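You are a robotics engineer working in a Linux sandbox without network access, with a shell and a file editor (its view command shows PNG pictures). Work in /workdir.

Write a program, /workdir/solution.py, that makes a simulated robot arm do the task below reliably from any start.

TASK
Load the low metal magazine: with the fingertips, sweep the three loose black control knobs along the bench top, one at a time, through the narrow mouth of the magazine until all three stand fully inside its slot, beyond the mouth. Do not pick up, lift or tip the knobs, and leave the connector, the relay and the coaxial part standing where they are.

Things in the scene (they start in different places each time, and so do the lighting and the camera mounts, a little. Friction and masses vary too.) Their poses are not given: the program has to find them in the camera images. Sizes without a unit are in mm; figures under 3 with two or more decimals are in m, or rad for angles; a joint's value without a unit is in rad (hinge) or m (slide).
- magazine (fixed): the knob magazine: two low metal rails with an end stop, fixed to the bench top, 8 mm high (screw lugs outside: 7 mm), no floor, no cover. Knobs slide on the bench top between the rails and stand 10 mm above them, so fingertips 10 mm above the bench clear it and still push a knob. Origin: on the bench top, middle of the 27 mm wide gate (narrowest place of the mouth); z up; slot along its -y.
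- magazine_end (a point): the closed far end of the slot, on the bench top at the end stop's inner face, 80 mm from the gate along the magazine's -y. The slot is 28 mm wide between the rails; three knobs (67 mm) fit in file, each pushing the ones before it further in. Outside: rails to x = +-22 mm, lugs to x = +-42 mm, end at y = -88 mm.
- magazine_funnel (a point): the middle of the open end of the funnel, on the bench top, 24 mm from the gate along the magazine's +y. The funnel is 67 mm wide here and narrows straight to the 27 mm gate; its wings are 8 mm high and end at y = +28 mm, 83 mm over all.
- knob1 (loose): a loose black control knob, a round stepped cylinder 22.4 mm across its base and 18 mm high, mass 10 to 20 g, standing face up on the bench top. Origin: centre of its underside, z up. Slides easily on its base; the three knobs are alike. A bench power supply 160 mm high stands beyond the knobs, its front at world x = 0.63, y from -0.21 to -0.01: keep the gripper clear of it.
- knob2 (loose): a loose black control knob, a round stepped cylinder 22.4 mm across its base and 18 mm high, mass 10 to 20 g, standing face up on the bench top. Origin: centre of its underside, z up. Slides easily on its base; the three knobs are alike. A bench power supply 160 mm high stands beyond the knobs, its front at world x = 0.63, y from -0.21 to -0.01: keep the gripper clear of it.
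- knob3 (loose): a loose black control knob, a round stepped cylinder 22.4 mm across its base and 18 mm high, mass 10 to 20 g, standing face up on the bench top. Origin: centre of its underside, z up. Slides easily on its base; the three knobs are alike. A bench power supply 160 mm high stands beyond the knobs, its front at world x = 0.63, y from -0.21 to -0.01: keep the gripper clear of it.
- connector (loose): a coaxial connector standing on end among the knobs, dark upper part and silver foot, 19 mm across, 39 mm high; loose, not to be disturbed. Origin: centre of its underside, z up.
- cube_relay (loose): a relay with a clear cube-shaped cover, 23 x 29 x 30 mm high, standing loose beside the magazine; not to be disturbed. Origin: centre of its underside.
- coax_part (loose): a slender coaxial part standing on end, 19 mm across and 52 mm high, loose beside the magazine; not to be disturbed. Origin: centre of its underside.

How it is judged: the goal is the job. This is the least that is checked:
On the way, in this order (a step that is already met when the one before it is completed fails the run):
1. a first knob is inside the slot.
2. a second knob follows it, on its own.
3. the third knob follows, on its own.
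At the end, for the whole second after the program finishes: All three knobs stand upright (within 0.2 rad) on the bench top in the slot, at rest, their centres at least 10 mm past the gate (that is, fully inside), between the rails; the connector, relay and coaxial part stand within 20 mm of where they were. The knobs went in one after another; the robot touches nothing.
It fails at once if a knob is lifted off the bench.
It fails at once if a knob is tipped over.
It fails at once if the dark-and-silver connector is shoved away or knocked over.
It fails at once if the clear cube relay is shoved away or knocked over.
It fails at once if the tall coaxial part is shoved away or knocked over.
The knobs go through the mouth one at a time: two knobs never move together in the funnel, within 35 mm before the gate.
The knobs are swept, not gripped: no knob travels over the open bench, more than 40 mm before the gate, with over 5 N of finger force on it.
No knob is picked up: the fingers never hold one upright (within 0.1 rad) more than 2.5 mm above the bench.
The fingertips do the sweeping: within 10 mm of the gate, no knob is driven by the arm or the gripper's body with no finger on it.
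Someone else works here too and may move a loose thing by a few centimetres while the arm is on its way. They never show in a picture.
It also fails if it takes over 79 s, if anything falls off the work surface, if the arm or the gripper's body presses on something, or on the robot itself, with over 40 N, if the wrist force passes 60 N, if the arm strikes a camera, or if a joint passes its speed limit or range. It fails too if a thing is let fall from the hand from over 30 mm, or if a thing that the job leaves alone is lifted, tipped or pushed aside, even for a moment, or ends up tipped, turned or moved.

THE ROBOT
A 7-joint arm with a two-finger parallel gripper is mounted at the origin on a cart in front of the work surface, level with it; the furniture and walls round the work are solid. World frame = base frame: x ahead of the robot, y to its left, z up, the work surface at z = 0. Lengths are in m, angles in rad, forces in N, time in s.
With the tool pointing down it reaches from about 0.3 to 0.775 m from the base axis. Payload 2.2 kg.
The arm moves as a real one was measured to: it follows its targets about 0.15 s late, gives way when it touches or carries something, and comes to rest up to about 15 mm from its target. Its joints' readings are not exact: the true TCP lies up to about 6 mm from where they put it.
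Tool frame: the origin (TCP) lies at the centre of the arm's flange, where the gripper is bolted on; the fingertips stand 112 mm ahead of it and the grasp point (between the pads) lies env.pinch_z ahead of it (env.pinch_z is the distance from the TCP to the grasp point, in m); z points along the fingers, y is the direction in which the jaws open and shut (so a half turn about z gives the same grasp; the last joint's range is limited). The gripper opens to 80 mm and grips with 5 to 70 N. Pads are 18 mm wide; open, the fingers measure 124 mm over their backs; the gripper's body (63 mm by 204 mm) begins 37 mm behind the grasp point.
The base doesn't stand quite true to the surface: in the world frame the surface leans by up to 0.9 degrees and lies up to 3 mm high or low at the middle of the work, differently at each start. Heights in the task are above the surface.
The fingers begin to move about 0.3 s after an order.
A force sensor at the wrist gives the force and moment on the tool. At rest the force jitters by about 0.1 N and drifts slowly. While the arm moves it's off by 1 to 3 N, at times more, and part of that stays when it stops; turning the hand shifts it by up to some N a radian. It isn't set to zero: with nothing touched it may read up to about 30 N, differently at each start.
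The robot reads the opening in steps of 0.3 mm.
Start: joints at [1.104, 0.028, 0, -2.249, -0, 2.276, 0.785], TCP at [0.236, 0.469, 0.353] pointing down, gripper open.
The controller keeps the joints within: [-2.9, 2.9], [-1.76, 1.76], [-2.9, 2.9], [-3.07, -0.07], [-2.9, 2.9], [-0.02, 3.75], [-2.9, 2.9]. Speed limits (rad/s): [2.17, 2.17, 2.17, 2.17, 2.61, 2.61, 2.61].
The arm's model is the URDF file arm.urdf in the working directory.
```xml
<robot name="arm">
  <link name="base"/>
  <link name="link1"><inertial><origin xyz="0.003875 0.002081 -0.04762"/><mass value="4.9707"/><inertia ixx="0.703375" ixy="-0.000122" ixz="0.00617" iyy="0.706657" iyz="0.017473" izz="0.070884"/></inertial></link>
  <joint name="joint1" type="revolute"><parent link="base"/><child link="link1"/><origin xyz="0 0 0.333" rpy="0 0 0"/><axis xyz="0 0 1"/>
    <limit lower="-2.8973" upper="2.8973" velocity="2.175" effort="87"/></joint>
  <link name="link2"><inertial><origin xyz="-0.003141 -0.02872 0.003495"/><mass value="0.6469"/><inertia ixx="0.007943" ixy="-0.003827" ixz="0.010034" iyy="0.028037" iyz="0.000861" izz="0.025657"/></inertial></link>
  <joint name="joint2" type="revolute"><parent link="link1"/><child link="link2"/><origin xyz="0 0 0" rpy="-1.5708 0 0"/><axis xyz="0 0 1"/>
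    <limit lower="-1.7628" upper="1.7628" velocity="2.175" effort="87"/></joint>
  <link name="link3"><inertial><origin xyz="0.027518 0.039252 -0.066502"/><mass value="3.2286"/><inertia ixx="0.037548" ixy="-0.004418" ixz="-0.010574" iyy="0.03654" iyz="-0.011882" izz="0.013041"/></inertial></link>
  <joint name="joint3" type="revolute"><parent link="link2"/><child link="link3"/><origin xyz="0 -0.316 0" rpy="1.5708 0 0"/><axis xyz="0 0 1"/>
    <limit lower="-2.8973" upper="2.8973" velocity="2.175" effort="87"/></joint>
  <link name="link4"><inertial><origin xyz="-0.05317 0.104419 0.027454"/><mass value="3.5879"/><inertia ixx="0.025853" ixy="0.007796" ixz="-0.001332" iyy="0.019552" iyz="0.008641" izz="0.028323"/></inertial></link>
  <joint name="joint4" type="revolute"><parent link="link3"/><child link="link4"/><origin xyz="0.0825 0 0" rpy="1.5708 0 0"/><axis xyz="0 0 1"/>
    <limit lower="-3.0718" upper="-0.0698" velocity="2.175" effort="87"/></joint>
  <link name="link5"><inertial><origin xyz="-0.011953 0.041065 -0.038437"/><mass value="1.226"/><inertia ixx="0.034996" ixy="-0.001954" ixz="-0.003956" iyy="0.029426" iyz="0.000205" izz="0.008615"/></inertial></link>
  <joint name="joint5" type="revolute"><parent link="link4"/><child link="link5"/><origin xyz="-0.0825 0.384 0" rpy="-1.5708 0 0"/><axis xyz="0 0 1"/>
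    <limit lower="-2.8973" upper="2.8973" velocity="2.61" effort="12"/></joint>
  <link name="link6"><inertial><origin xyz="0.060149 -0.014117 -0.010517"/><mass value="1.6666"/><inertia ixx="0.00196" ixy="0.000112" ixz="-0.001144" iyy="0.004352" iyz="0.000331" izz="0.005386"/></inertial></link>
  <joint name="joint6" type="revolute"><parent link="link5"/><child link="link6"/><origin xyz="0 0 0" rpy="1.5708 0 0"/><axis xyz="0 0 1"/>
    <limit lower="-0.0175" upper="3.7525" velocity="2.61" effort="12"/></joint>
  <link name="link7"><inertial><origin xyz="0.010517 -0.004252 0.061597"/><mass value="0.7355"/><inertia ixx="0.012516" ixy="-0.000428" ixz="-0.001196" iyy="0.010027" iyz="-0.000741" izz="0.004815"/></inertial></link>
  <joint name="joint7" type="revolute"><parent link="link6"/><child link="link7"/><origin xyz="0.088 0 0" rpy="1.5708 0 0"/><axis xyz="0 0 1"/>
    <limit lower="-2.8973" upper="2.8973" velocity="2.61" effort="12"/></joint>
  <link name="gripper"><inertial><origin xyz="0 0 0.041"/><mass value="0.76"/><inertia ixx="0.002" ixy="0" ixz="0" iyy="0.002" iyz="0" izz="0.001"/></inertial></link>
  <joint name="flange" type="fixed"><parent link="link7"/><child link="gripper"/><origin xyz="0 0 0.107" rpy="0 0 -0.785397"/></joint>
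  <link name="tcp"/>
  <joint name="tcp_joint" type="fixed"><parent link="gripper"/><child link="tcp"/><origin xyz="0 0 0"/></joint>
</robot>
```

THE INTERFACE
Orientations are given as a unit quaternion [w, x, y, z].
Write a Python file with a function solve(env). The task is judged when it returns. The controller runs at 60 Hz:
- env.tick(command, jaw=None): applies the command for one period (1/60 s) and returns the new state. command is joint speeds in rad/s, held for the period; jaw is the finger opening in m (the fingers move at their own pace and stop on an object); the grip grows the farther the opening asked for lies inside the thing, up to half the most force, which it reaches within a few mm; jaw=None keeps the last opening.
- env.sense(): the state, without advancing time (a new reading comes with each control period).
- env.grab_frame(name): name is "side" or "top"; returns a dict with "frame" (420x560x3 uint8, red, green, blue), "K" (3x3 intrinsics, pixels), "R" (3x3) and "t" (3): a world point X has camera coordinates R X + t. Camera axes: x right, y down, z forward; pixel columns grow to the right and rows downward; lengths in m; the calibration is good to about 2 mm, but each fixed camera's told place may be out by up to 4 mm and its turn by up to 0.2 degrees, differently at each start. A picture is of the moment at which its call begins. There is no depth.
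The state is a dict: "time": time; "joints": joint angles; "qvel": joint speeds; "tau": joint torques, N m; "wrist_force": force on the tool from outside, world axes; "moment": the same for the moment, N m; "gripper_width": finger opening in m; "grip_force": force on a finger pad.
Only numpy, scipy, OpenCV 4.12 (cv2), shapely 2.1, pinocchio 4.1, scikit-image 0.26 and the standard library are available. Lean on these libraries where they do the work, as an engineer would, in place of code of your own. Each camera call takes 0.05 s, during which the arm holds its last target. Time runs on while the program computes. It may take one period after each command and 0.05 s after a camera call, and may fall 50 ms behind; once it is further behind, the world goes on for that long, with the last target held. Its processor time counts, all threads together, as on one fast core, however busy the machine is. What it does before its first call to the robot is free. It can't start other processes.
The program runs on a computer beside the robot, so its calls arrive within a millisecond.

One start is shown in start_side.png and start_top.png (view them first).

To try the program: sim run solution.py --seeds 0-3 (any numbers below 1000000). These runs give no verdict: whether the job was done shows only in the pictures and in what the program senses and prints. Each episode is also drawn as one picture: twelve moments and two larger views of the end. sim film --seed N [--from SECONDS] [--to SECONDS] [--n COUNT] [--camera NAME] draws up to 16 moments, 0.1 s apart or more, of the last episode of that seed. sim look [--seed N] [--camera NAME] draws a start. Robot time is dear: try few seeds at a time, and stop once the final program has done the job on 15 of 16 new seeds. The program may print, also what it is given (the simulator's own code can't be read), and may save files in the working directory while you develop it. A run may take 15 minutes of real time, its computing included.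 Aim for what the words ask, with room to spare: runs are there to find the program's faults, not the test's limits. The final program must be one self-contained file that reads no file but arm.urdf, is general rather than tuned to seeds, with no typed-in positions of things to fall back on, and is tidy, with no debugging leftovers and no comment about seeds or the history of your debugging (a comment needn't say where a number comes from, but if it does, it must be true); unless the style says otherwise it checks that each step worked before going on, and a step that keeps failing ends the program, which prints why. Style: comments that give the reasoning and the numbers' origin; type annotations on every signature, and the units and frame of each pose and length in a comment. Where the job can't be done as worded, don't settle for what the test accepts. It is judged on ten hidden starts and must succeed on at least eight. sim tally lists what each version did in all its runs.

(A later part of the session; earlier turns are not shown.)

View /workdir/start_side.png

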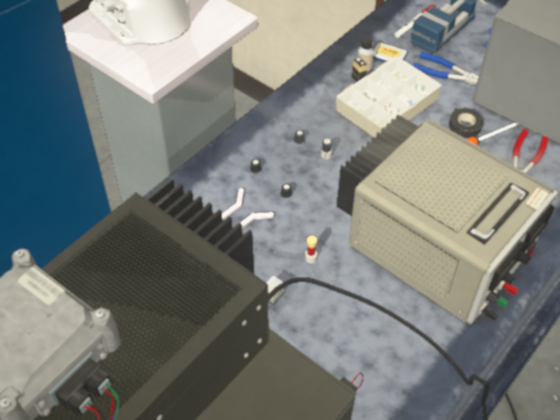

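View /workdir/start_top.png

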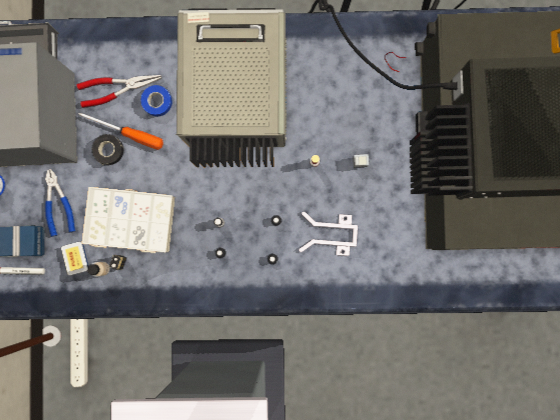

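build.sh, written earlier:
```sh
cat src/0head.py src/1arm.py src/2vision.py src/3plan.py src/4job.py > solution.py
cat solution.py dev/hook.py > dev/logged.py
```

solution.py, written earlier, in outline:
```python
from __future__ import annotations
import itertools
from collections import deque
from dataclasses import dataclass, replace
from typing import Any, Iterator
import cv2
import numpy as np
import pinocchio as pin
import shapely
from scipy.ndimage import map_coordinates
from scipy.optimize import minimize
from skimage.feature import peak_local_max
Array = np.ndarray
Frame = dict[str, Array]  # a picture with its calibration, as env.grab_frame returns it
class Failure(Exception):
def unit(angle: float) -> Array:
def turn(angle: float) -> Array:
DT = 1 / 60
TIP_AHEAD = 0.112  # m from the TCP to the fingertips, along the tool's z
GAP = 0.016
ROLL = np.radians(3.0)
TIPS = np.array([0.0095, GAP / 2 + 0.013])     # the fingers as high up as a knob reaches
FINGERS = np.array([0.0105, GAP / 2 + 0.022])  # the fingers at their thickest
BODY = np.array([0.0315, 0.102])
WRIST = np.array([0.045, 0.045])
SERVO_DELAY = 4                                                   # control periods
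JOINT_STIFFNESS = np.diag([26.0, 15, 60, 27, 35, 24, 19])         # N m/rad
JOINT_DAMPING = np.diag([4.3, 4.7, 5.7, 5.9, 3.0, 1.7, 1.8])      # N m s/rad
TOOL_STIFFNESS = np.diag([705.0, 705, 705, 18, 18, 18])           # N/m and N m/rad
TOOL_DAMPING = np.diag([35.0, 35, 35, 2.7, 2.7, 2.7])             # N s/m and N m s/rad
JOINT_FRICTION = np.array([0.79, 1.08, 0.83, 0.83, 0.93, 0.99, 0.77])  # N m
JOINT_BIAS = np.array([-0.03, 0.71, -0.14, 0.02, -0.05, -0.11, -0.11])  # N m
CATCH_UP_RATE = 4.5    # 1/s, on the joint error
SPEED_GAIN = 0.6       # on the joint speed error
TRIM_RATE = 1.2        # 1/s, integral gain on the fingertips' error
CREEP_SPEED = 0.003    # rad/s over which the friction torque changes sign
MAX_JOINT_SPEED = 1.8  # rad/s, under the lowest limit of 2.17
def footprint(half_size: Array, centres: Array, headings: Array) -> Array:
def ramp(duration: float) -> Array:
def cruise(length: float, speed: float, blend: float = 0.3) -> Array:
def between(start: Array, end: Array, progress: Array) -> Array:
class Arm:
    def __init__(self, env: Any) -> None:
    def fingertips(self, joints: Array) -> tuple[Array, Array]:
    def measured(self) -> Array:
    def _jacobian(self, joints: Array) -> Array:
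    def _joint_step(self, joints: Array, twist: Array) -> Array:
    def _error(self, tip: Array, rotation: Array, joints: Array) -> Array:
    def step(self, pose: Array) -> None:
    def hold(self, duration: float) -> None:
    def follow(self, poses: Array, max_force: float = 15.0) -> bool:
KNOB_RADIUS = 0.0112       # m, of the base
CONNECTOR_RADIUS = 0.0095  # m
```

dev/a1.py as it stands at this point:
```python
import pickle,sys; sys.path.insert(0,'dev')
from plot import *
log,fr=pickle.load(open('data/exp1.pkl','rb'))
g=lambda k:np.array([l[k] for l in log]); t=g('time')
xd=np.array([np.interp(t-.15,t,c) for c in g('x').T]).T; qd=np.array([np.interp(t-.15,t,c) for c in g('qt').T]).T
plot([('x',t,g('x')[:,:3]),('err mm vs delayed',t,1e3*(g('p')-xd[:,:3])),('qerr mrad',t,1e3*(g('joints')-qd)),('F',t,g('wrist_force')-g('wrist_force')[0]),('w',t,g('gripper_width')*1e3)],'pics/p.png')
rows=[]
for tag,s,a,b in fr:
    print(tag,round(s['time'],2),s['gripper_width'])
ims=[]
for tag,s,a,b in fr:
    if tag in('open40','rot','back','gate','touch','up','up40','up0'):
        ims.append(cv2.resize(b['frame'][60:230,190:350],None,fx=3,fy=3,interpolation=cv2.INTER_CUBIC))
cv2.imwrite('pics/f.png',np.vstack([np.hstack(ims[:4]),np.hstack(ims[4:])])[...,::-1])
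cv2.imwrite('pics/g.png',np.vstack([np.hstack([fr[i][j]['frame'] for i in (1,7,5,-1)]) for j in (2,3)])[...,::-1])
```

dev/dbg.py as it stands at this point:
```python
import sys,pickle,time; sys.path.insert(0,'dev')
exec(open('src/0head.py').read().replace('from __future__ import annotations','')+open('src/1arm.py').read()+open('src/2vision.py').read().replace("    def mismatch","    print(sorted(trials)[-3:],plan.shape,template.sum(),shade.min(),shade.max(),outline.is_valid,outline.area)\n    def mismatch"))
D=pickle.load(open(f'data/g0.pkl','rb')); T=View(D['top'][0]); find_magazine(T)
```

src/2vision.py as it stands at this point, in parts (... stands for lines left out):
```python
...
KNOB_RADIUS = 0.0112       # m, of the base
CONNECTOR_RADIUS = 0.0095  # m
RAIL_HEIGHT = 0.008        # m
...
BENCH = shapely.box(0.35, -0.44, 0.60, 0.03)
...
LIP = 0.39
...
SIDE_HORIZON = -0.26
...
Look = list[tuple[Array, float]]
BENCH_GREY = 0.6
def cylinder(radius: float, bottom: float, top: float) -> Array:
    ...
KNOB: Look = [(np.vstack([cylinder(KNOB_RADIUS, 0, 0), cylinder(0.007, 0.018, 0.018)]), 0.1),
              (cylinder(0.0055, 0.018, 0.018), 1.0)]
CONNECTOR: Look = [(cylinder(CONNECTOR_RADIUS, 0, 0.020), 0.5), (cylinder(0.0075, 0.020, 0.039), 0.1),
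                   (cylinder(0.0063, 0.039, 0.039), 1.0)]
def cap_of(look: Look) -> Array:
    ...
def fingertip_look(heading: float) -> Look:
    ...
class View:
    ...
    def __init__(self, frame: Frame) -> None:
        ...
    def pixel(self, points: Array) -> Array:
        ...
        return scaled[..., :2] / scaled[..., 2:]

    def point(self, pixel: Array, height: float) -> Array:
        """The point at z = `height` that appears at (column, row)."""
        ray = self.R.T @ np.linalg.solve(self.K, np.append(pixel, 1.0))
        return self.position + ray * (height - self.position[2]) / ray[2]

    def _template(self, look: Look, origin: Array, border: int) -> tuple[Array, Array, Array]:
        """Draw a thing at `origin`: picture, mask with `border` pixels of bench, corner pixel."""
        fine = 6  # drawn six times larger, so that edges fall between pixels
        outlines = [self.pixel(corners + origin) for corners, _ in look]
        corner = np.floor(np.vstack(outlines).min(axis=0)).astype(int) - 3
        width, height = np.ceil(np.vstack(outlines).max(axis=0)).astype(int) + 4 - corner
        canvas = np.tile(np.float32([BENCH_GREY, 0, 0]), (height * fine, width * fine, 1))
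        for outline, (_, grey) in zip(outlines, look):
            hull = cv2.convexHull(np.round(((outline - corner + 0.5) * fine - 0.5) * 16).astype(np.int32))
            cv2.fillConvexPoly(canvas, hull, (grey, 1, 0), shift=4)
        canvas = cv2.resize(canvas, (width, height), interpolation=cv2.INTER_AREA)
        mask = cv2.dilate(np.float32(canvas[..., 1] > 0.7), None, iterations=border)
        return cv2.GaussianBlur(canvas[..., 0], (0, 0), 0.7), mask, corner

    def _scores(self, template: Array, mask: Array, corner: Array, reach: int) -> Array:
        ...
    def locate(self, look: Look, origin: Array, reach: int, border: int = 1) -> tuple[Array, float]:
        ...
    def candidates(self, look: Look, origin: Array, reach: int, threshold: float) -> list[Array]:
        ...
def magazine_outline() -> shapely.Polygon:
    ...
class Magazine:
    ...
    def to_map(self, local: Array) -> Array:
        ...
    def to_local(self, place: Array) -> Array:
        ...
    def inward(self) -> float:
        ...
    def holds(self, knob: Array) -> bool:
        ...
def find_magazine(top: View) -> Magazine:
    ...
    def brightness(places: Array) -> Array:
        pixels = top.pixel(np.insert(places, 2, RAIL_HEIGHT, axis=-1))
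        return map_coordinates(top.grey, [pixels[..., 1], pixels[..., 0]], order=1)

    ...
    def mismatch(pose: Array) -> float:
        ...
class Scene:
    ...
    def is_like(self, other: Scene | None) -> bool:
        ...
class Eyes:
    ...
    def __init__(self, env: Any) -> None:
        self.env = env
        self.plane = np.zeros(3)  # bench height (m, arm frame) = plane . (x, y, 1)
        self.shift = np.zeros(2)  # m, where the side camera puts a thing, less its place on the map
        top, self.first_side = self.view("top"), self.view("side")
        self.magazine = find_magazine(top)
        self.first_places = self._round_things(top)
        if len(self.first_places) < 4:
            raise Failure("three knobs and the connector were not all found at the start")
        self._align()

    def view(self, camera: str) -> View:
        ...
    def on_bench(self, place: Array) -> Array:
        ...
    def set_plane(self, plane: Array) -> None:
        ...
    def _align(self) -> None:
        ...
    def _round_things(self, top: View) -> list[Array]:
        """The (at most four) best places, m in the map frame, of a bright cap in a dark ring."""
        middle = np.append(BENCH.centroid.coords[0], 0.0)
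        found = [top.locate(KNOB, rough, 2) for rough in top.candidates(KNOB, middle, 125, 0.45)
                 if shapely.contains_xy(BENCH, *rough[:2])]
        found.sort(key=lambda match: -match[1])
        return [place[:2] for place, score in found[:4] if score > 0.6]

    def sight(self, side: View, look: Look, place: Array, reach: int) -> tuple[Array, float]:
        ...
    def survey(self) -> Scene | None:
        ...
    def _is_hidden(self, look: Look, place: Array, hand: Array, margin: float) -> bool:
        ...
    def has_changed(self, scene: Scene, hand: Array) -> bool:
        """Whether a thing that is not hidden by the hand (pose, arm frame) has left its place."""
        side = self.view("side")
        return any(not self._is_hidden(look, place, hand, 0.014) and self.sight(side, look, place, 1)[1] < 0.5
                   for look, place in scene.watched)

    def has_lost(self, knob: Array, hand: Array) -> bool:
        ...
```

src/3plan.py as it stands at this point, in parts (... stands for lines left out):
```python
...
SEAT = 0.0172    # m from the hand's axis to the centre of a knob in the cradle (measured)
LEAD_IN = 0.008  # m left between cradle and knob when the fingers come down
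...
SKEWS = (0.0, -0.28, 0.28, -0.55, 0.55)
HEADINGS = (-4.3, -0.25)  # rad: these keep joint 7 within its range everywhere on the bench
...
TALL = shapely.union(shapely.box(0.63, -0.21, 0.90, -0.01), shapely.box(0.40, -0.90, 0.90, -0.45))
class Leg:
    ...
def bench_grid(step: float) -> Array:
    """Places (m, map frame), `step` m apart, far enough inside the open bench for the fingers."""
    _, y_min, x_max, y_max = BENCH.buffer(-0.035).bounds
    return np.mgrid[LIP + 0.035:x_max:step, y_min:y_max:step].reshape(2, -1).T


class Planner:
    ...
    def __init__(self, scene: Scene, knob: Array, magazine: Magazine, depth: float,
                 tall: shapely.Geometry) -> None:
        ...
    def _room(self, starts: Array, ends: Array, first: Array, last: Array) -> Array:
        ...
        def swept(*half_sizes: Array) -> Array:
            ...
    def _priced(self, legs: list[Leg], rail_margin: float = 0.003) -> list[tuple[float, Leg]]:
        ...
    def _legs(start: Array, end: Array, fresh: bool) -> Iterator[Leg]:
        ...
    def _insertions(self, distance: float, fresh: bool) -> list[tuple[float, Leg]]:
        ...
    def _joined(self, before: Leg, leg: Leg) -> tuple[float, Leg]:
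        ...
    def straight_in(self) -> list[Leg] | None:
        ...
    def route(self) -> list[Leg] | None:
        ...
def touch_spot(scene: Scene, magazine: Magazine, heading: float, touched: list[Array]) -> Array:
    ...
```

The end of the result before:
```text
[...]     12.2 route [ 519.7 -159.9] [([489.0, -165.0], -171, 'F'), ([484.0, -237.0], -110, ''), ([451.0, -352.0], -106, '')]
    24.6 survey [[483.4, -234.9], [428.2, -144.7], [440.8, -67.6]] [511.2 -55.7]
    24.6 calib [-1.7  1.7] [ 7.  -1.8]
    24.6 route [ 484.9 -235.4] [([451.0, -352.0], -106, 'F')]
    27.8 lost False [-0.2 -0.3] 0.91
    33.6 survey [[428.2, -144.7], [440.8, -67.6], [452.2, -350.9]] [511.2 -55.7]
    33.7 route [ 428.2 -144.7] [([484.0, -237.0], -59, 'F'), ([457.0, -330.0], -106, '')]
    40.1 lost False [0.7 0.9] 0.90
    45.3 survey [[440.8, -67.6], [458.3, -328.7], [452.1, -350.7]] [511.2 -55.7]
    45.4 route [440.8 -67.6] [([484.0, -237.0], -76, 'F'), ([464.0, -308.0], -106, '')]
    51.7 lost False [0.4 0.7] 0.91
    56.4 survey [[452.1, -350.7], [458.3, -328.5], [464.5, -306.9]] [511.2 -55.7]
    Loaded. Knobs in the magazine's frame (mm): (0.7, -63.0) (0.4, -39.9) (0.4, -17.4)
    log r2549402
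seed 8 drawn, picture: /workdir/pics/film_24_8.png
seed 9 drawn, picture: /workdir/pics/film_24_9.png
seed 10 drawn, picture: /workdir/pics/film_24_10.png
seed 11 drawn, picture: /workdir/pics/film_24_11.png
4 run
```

```bash
cd /workdir; cat > dev/marg.py <<'E'
import pickle,sys,glob; sys.path.insert(0,'.')
from solution import *
np.set_printoptions(precision=2,suppress=True,linewidth=170)
for fn in sys.argv[1:]:
    L=pickle.load(open(f'data/r{fn}.pkl','rb')); S=np.array(L['st']); z=(S[:,7]-np.c_[S[:,5:7],np.ones(len(S))]@L['plane'])*1e3
    zr=(S[:,3]-np.c_[S[:,1:3],np.ones(len(S))]@L['plane'])*1e3; low=abs(zr-11)<.6; low=low&np.roll(low,8)
    F=S[low,9:12]-np.median(S[low,9:12],0)
    w=sorted(e[4][1] for e in L['ev'] if e[0]=='sight' and e[3]==1)
    tops=[];fifth=[]
    for t,n,f in L['fr']:
        if n=='top':
            T=View(f); sc=sorted([T.locate(KNOB,r,2)[1] for r in T.candidates(KNOB,np.append(BENCH.centroid.coords[0],0),125,.45) if shapely.contains_xy(BENCH,*r[:2])])[::-1]+[0]
            tops.append(sc[2:4]); fifth.append(sc[4])
    print(fn,'z',z[low].min().round(1),z[low].max().round(1),'F',np.linalg.norm(F,axis=1).max().round(1),'watch',np.array(w[:8]),'top 3rd,4th',np.min(tops,0),'5th',round(max(fifth),2),'q7',S[:,25].min().round(2))
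E
python3 dev/marg.py 2555057 2553941 2540940 2549402 2316809 2313068; sim tally; sim film --seed 9 --from 28 --to 32 --n 6 --camera side
```

View /workdir/pics/film_24_9.png

```text
2555057 z 9.9 12.2 F 1.7 watch [0.31 0.79 0.87 0.88 0.89 0.89 0.92 0.92] top 3rd,4th [0.85 0.8 ] 5th 0.55 q7 -2.09
2553941 z 9.8 12.0 F 1.8 watch [-0.22  0.79  0.81  0.85  0.9   0.91  0.91  0.91] top 3rd,4th [0.88 0.78] 5th 0.6 q7 -2.18
2540940 z 9.7 12.2 F 1.7 watch [0.8  0.84 0.85 0.88 0.89 0.91 0.91 0.92] top 3rd,4th [0.89 0.76] 5th 0.53 q7 -2.19
2549402 z 9.9 12.1 F 1.8 watch [0.89 0.9  0.9  0.9  0.9  0.9  0.9  0.92] top 3rd,4th [0.88 0.83] 5th 0.58 q7 -2.07
2316809 z 9.3 11.2 F 1.8 watch [0.09 0.8  0.83 0.84 0.86 0.86 0.86 0.88] top 3rd,4th [0.76 0.75] 5th 0.64 q7 -2.17
2313068 z 9.1 11.4 F 1.7 watch [0.74 0.79 0.84 0.9  0.91 0.93 0.93 0.94] top 3rd,4th [0.85 0.81] 5th 0.54 q7 -2.1
version 1, dev/grab.py: 12 runs, on seeds 0-11; peak wrist force 0 N, highest fall 0 mm, largest shift of a thing to be left alone 0 mm
version 2, dev/exp1.py: 1 runs, on seeds 3; peak wrist force 9 N, highest fall 0 mm, largest shift of a thing to be left alone 0 mm
version 3, dev/logged.py: 2 runs, on seeds 3,7; peak wrist force 16 N, highest fall 0 mm, largest shift of a thing to be left alone 0 mm
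version 4, dev/exp2.py: 1 runs, on seeds 7; peak wrist force 12 N, highest fall 0 mm, largest shift of a thing to be left alone 0 mm
version 5, dev/exp3.py: 1 runs, on seeds 7; peak wrist force 13 N, highest fall 0 mm, largest shift of a thing to be left alone 0 mm
version 6, dev/exp4.py: 1 runs, on seeds 7; peak wrist force 9 N, highest fall 0 mm, largest shift of a thing to be left alone 0 mm
version 7, dev/logged.py: 2 runs, on seeds 2-3; peak wrist force 9 N, highest fall 0 mm, largest shift of a thing to be left alone 0 mm
version 8, dev/logged.py: 4 runs, on seeds 8-11; peak wrist force 10 N, highest fall 0 mm, largest shift of a thing to be left alone 0 mm
The program as it stands hasn't run.
picture: /workdir/pics/part_1_9.png
```

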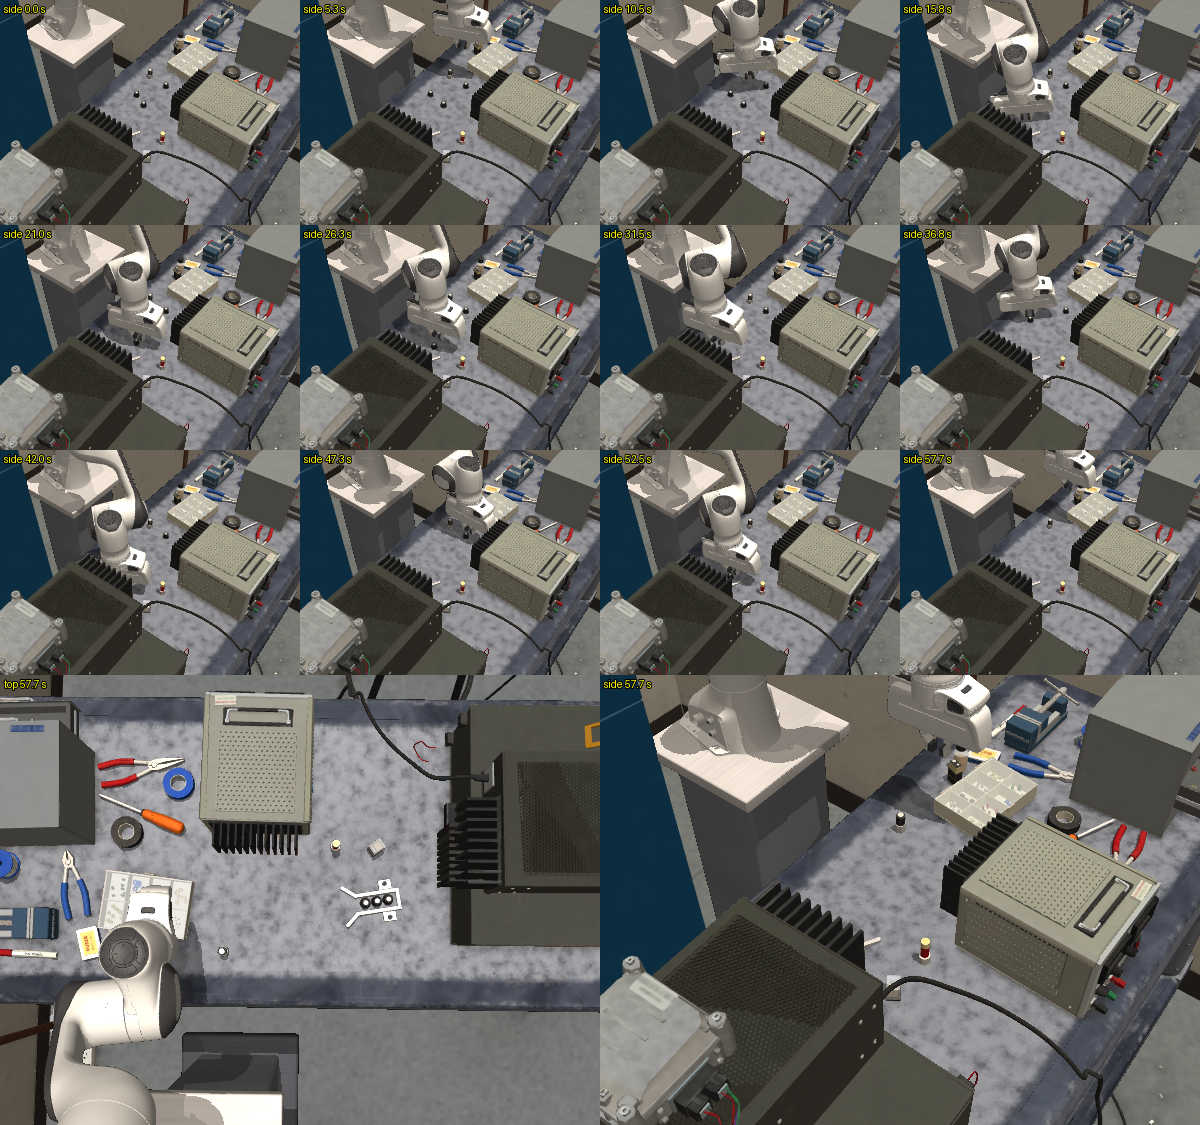

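```bash
cd /workdir; cat > dev/m2.py <<'E'
import pickle,sys,glob; sys.path.insert(0,'.')
from solution import *
np.set_printoptions(precision=2,suppress=True,linewidth=170)
tr=[];fa=[]
fr=[f for fn in glob.glob('data/r*.pkl') for t,n,f in pickle.load(open(fn,'rb'))['fr'] if n=='top']+[pickle.load(open(fn,'rb'))['top'][0] for fn in glob.glob('data/g*.pkl')]
for f in fr:
    T=View(f); c=sorted([T.locate(KNOB,r,2) for r in T.candidates(KNOB,np.append(BENCH.centroid.coords[0],0),125,.45) if shapely.contains_xy(BENCH,*r[:2])],key=lambda m:-m[1])
    for i,(p,s) in enumerate(c):
        u=T.pixel(p+np.vstack([cap_of(KNOB),cylinder(.0085,.018,.018)[:24]])); g=map_coordinates(T.grey,u.T[::-1],order=1)
        (tr if i<4 else fa).append((s,np.median(g[1:])/g[0],np.percentile(g[1:],80)/g[0],p[0],p[1]))
tr=np.array(tr);fa=np.array(fa); print(len(tr),len(fa)); print(np.percentile(tr,[0,1,50,99,100],axis=0)); print(fa[np.argsort(-fa[:,0])[:8]]); print(fa[np.argsort(fa[:,2])[:8]]);print(tr[np.argsort(-tr[:,2])[:5]])
E
python3 dev/m2.py
```

```bash
cd /workdir; mkdir -p looks; for s in $(seq 100 147); do p=$(sim look --seed $s --camera top | sed 's/picture: //'); mv $p looks/$s.png; done; python3 - <<'E'
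import cv2,numpy as np
ims=[]
for s in range(100,148):
    im=cv2.imread(f'looks/{s}.png'); im=cv2.resize(im,(560,420))[140:300,180:410].copy(); cv2.putText(im,str(s),(2,155),0,.5,(0,255,255),2); ims.append(im)
cv2.imwrite('pics/f.png',np.vstack([np.hstack(ims[i:i+8]) for i in range(0,48,8)]))
E
```

View /workdir/pics/f.png

```text
304 313
[[ 0.5   0.12  0.16  0.37 -0.37]
 [ 0.62  0.13  0.16  0.42 -0.37]
 [ 0.9   0.17  0.27  0.48 -0.14]
 [ 0.95  0.49  0.66  0.54 -0.03]
 [ 0.97  0.67  0.7   0.54  0.02]]
[[ 0.64  0.51  0.83  0.45 -0.02]
 [ 0.64  0.5   0.84  0.45 -0.02]
 [ 0.64  0.51  0.84  0.45 -0.02]
 [ 0.63  0.5   0.84  0.45 -0.02]
 [ 0.63  0.5   0.83  0.45 -0.02]
 [ 0.62  0.5   0.87  0.45 -0.02]
 [ 0.6   0.54  0.61  0.49 -0.28]
 [ 0.6   0.54  0.61  0.49 -0.28]]
[[ 0.53  0.53  0.59  0.5  -0.28]
 [ 0.53  0.53  0.6   0.5  -0.28]
 [ 0.53  0.56  0.6   0.51 -0.28]
 [ 0.53  0.53  0.6   0.5  -0.28]
 [ 0.53  0.53  0.6   0.5  -0.28]
 [ 0.53  0.55  0.6   0.51 -0.28]
 [ 0.53  0.56  0.6   0.51 -0.28]
 [ 0.53  0.55  0.6   0.51 -0.28]]
[[ 0.51  0.67  0.7   0.48 -0.24]
 [ 0.5   0.67  0.7   0.48 -0.24]
 [ 0.5   0.67  0.7   0.48 -0.24]
 [ 0.61  0.45  0.67  0.37  0.02]
 [ 0.76  0.49  0.54  0.44 -0.04]]
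```

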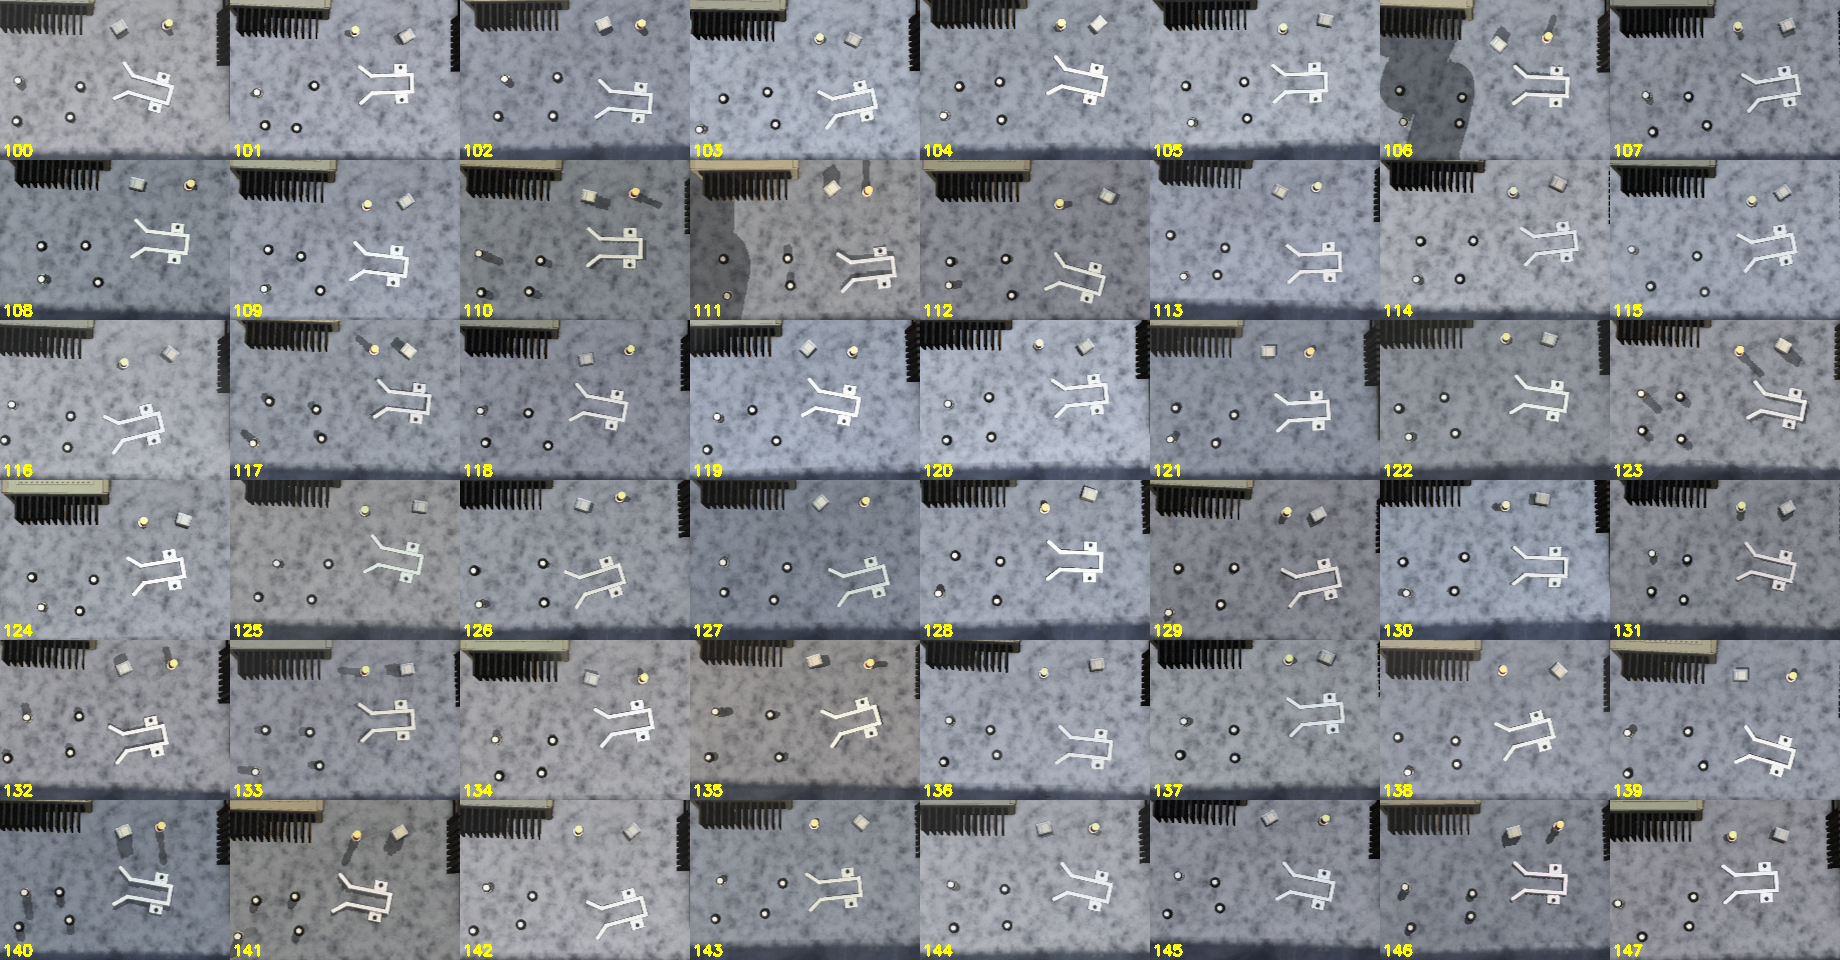

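```bash
cd /workdir; python3 - <<'E'
s=open('src/2vision.py').read()
a=s.index("        found = [top.locate(KNOB, rough"); b=s.index("    def sight")
s=s[:a]+'''        found = []
        for rough in top.candidates(KNOB, middle, 125, 0.45):  # 125 pixels reach the bench's ends
            if shapely.contains_xy(BENCH, *rough[:2]):
                place, score = top.locate(KNOB, rough, 2)
                # Rails and shadows can correlate up to 0.65, but have no ring that is dark all round.
                ring = np.percentile(top.brightness(place + cylinder(0.0085, 0.018, 0.018)), 80)
                found.append((score - ring / top.brightness(place + cap_of(KNOB)[None])[0], place[:2]))
        found.sort(key=lambda match: -match[0])
        return [place for quality, place in found[:4] if quality > 0.05]

'''+s[b:]
s=s.replace('''    def _template(''','''    def brightness(self, points: Array) -> Array:
        """Grey levels at which points appear."""
        return map_coordinates(self.grey, np.moveaxis(self.pixel(points), -1, 0)[::-1], order=1)

    def _template(''')
s=s.replace('''        pixels = top.pixel(np.insert(places, 2, RAIL_HEIGHT, axis=-1))
        return map_coordinates(top.grey, [pixels[..., 1], pixels[..., 0]], order=1)
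''','''        """Grey levels on top of the rails, were they at `places` (m, map frame)."""
        return top.brightness(np.insert(places, 2, RAIL_HEIGHT, axis=-1))
''')
s=s.replace('''        if len(self.first_places) < 4:
            raise Failure("three knobs and the connector were not all found at the start")''','''        if len(self.first_places) < 3:
            raise Failure("too few things were found at the start to align the two cameras")''')
s=s.replace('''        return any(not self._is_hidden(look, place, hand, 0.014) and self.sight(side, look, place, 1)[1] < 0.5
                   for look, place in scene.watched)
''','''        for look, place in scene.watched:
            if not self._is_hidden(look, place, hand, 0.014):
                seen, score = self.sight(side, look, place, 3)
                if score < 0.6 or np.linalg.norm(seen - place) > 0.005:
                    return True
        return False
''')
open('src/2vision.py','w').write(s)
s=open('src/3plan.py').read()
s=s.replace("LIP + 0.035","LIP + 0.040")
open('src/3plan.py','w').write(s)
E
sed -i 's/e\[3\]==1)/e[3]==3)/' dev/marg.py; sh dev/build.sh; sim run dev/logged.py --seeds 100,106,110,135
```

```text
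seed 100: ran (62.51 s, 1.01 s of it while the program computed)
  peaks (forces smoothed over 0.04 s; joint_speed as a share of its limit): {'wrist_N': 10.09, 'joint_speed': 0.61}
  printed:
    2.3 survey [[452.7, -166.1], [516.2, -186.2], [444.2, -56.7]] [525.5 -61. ]
    5.4 touch [430.2 -20.7   2.4]
    8.1 touch [490.1 -20.7   2.3]
    11.5 touch [ 484.  -231.1    2.9]
    11.9   tips off [5.2 3.5] 0.90
    11.9   tips off [5.2 2.8] 0.89
    11.9   tips off [2.4 2.8] 0.90
    11.9 plane None [-1.4 -2.7  2.9] off [5.2 2.8] mag [ 522.4 -289.7] -0.28
    12.1 route [ 516.2 -186.2] [([537.0, -237.0], -36, 'F'), ([505.0, -352.0], -137, 'F')]
    20.1 survey [[452.7, -166.1], [540.0, -236.5], [444.2, -56.7]] [525.4 -61. ]
    20.1 calib [2.1 0.8] [2.9 2.6]
    20.1 route [ 537.6 -235.9] [([505.0, -352.0], -137, 'F')]
    24.1 lost False [-8.9 -9.6] 0.42
    30.5 survey [[452.8, -166.1], [444.2, -56.7], [506.3, -350.8]] [525.5 -61. ]
    30.9 route [ 452.8 -166.1] [([530.0, -263.0], -35, 'F'), ([511.0, -330.0], -106, 'F')]
    41.6 lost False [1.1 0.4] 0.95
    46.3 survey [[511.9, -329.0], [444.2, -56.7], [506.3, -350.7]] [525.4 -61. ]
    46.8 route [444.2 -56.7] [([527.0, -272.0], -69, 'F'), ([517.0, -307.0], -106, 'F')]
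    57.2 lost False [0.6 0.7] 0.95
    61.2 survey [[511.9, -328.9], [517.8, -306.9], [506.3, -350.8]] [525.4 -61. ]
    Loaded. Knobs in the magazine's frame (mm): (1.2, -63.1) (0.6, -40.5) (0.3, -17.8)
    log r2751122
seed 106: ran (55.25 s, 0.25 s of it while the program computed)
  peaks (forces smoothed over 0.04 s; joint_speed as a share of its limit): {'wrist_N': 10.02, 'joint_speed': 0.61}
  printed:
    2.3 survey [[451.7, -185.6], [504.3, -190.1], [516.4, -62.7]] [452.  -75.4]
    5.4 touch [430.3 -20.7   2.3]
    9.2 touch [ 429.9 -291.2    0.6]
    11.9 touch [ 496.  -260.8    1.7]
    12.3   tips off [3.3 3.7] 0.74
    12.3   tips off [-21.9  13.7] 0.34
    12.3   tips off [ 2.6 -0.2] 0.81
    12.3 plane None [14.   6.2 -3.6] off [2.9 1.7] mag [ 530.4 -319.2] -0.02
    12.4 route [ 504.3 -190.1] [([510.0, -245.0], -84, 'F'), ([531.0, -291.0], -65, ''), ([529.0, -384.0], -91, '')]
    22.1 survey [[451.7, -185.6], [531.0, -288.3], [516.4, -62.6]] [452.  -75.4]
    22.1 calib [-0.5  2.9] [ 3.4 -1.2]
    22.1 route [ 531.2 -288.3] [([529.0, -384.0], -91, 'F')]
    25.4 lost False [0.3 0.5] 0.86
    30.5 survey [[451.7, -185.6], [529.4, -382.8], [516.4, -62.7]] [451.9 -75.4]
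    30.6 route [ 451.7 -185.6] [([531.0, -291.0], -53, 'F'), ([529.0, -361.0], -91, '')]
    37.2 lost False [1.1 1.3] 0.79
    41.8 survey [[529.4, -382.7], [529.8, -360.1], [516.4, -62.7]] [452.  -75.4]
    41.9 route [516.4 -62.7] [([510.0, -245.0], -61, 'F'), ([531.0, -291.0], -65, ''), ([530.0, -338.0], -91, '')]
    49.9 lost False [0.8 1.2] 0.78
    54.0 survey [[530.2, -337.3], [529.4, -382.7], [529.8, -360.0]] [452.  -75.4]
    Loaded. Knobs in the magazine's frame (mm): (0.5, -63.5) (0.4, -40.8) (0.3, -18.1)
    log r2731852
seed 110: ran (61.23 s, 1.1 s of it while the program computed)
  peaks (forces smoothed over 0.04 s; joint_speed as a share of its limit): {'wrist_N': 8.29, 'joint_speed': 0.61}
  printed:
    2.3 survey [[493.2, -169.0], [429.0, -147.5], [424.6, -49.5]] [503.  -45.7]
    5.6 touch [ 496.1 -123.1    2.5]
    8.6 touch [ 430.4 -188.8    1.1]
    11.3 touch [ 484.1 -236.8    2.1]
    11.7   tips off [5.8 1.6] 0.81
    11.7   tips off [4.9 2.9] 0.83
    11.7   tips off [4.6 1.7] 0.83
    11.7 plane None [19.7  1.1 -7.2] off [4.9 1.7] mag [ 523.8 -289.7] 0.00
    11.8 route [ 493.2 -169. ] [([524.0, -272.0], -73, 'F'), ([524.0, -354.0], -74, '')]
    20.0 survey [[429.0, -147.4], [521.3, -267.8], [424.6, -49.5]] [503.  -45.7]
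    20.0 calib [-2.8  3.9] [ 7.7 -2.2]
    20.0 route [ 523.7 -267.8] [([524.0, -354.0], -106, 'F')]
    23.4 lost False [-1.8 -1.5] 0.91
    28.5 survey [[429.0, -147.5], [525.1, -353.4], [424.6, -49.5]] [503.  -45.7]
    28.9 route [ 429.  -147.5] [([524.0, -235.0], -43, 'F'), ([524.0, -331.0], -121, 'F')]
    39.7 lost False [ 0.3 -1.3] 0.91
    45.3 survey [[525.0, -353.2], [524.9, -330.6], [424.6, -49.5]] [503.  -45.8]
    45.8 route [424.6 -49.5] [([524.0, -279.0], -67, 'F'), ([524.0, -308.0], -90, 'F')]
    56.2 lost False [0.4 0.5] 0.90
    59.9 survey [[524.8, -330.4], [524.9, -353.2], [524.3, -308.0]] [503.  -45.7]
    Loaded. Knobs in the magazine's frame (mm): (1.1, -63.5) (1.0, -40.7) (0.5, -18.3)
    log r2733268
seed 135: ran (61.77 s, 0.27 s of it while the program computed)
  peaks (forces smoothed over 0.04 s; joint_speed as a share of its limit): {'wrist_N': 8.84, 'joint_speed': 0.62}
  printed:
    2.3 survey None None
    3.3 survey [[433.8, -183.5], [521.4, -163.1], [430.6, -37.5]] [524.4 -51.3]
    6.8 touch [478.2 -20.7  -1. ]
    10.2 touch [ 429.9 -285.1    3.3]
    12.9 touch [ 496.1 -266.9    3.1]
    13.4   tips off [2.8 2.8] 0.78
    13.4   tips off [ 4.2 -1. ] 0.46
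    13.4   tips off [ 3.  -0.9] 0.54
    13.4 plane None [  2.1 -16.7  -2.4] off [2.8 2.8] mag [ 501.8 -304.9] 0.29
    13.5 route [ 433.8 -183.5] [([486.0, -252.0], -53, 'F'), ([520.0, -367.0], -73, '')]
    21.7 survey None None
    22.7 survey [[486.2, -249.4], [430.6, -37.5], [521.4, -163.0]] [524.4 -51.3]
    22.7 calib [1.  2.9] [ 2.7 -0.2]
    22.7 route [ 485.1 -249.7] [([520.0, -367.0], -73, 'F')]
    26.1 lost False [ 0.6 -0.7] 0.93
    32.0 survey None None
    33.0 survey [[521.9, -365.7], [430.6, -37.5], [521.4, -163.0]] [524.4 -51.3]
    33.0 route [ 521.4 -163. ] [([478.0, -181.0], -158, 'F'), ([486.0, -252.0], -84, ''), ([514.0, -345.0], -73, '')]
    42.0 lost False [-0.4  0.1] 0.94
    47.3 survey None None
    48.3 survey [[521.8, -365.6], [515.0, -344.0], [430.6, -37.5]] [524.3 -51.4]
    48.4 route [430.6 -37.5] [([486.0, -252.0], -76, 'F'), ([507.0, -323.0], -73, '')]
    54.7 lost False [-0.4  0.3] 0.94
    59.5 survey None None
    60.5 survey [[521.8, -365.6], [507.8, -321.8], [514.9, -343.8]] [524.3 -51.3]
    Loaded. Knobs in the magazine's frame (mm): (1.6, -63.9) (1.3, -41.0) (0.9, -17.9)
    log r2734244
seed 100 drawn, picture: /workdir/pics/film_28_100.png
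seed 106 drawn, picture: /workdir/pics/film_28_106.png
seed 110 drawn, picture: /workdir/pics/film_28_110.png
seed 135 drawn, picture: /workdir/pics/film_28_135.png
4 run
```

```bash
cd /workdir; python3 dev/marg.py 2751122 2731852 2733268 2734244; cat > dev/m3.py <<'E'
import pickle,sys,glob; sys.path.insert(0,'.')
from solution import *
np.set_printoptions(precision=2,suppress=True,linewidth=170)
rows=[]
for fn in (2751122,2731852,2733268,2734244,2555057,2549402):
    L=pickle.load(open(f'data/r{fn}.pkl','rb')); S=np.array(L['st']); ims=[]
    z=(S[:,7]-np.c_[S[:,5:7],np.ones(len(S))]@L['plane'])
    for t,n,f in L['fr']:
        i=max(np.searchsorted(S[:,0],t+1e-4)-1,0)
        if n=='side' and abs(z[i])<.001:
            V=View(f); c=V.pixel(S[i,5:8]+np.append(L['shift'],.01)); ims.append(cv2.resize(cv2.getRectSubPix(f['frame'],(50,40),tuple(c)),None,fx=6,fy=6,interpolation=cv2.INTER_CUBIC))
    rows.append(np.hstack(ims))
L=pickle.load(open('data/r2734244.pkl','rb')); a,b=L['fr'][2][2],L['fr'][3][2]
for f,c in((a,(.48,-.1,0)),):
    T=View(f)
    for r in T.candidates(KNOB,np.append(BENCH.centroid.coords[0],0),125,.45):
        if shapely.contains_xy(BENCH,*r[:2]):
            p,s=T.locate(KNOB,r,2); print(p*1e3,s,np.percentile(T.brightness(p+cylinder(.0085,.018,.018)),80)/T.brightness(p+cap_of(KNOB)[None]))
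print([(e[2],e[4][1]) for e in L['ev'] if e[0]=='sight' and e[1]==4])
ex=np.hstack([cv2.resize(cv2.getRectSubPix(f['frame'],(150,100),tuple(View(f).pixel(np.array([.48,-.1,0])))),None,fx=6,fy=6,interpolation=cv2.INTER_CUBIC) for f in(a,b)])
cv2.imwrite('pics/f.png',np.vstack([np.hstack(rows[i:i+2]) for i in(0,2,4)]+[ex])[...,::-1])
E
python3 dev/m3.py
```

View /workdir/pics/f.png

```text
2751122 z 9.8 12.2 F 1.7 watch [0.79 0.79 0.91 0.91 0.91 0.92 0.92 0.92] top 3rd,4th [0.86 0.76] 5th 0.56 q7 -2.25
2731852 z 9.7 11.8 F 1.7 watch [0.86 0.86 0.93 0.93 0.93 0.94 0.94 0.94] top 3rd,4th [0.87 0.67] 5th 0.57 q7 -2.16
2733268 z 9.8 12.2 F 1.8 watch [0.87 0.88 0.89 0.89 0.93 0.94 0.95 0.95] top 3rd,4th [0.83 0.83] 5th 0.59 q7 -2.08
2734244 z 9.9 12.2 F 1.7 watch [0.81 0.83 0.87 0.89 0.92 0.92 0.92 0.92] top 3rd,4th [0.83 0.56] 5th 0.57 q7 -2.16
[ 433.82 -183.47    0.  ] 0.8801759481430054 [0.22]
[ 521.4  -162.87   -0.  ] 0.8834584355354309 [0.25]
[430.14 -37.5    0.  ] 0.8688086271286011 [0.39]
[ 460.37 -293.55    0.  ] 0.562615156173706 [0.64]
[ 529.23 -272.51    0.  ] 0.515997588634491 [0.64]
[ 413.37 -387.87    0.  ] 0.5479137301445007 [0.96]
[]
```

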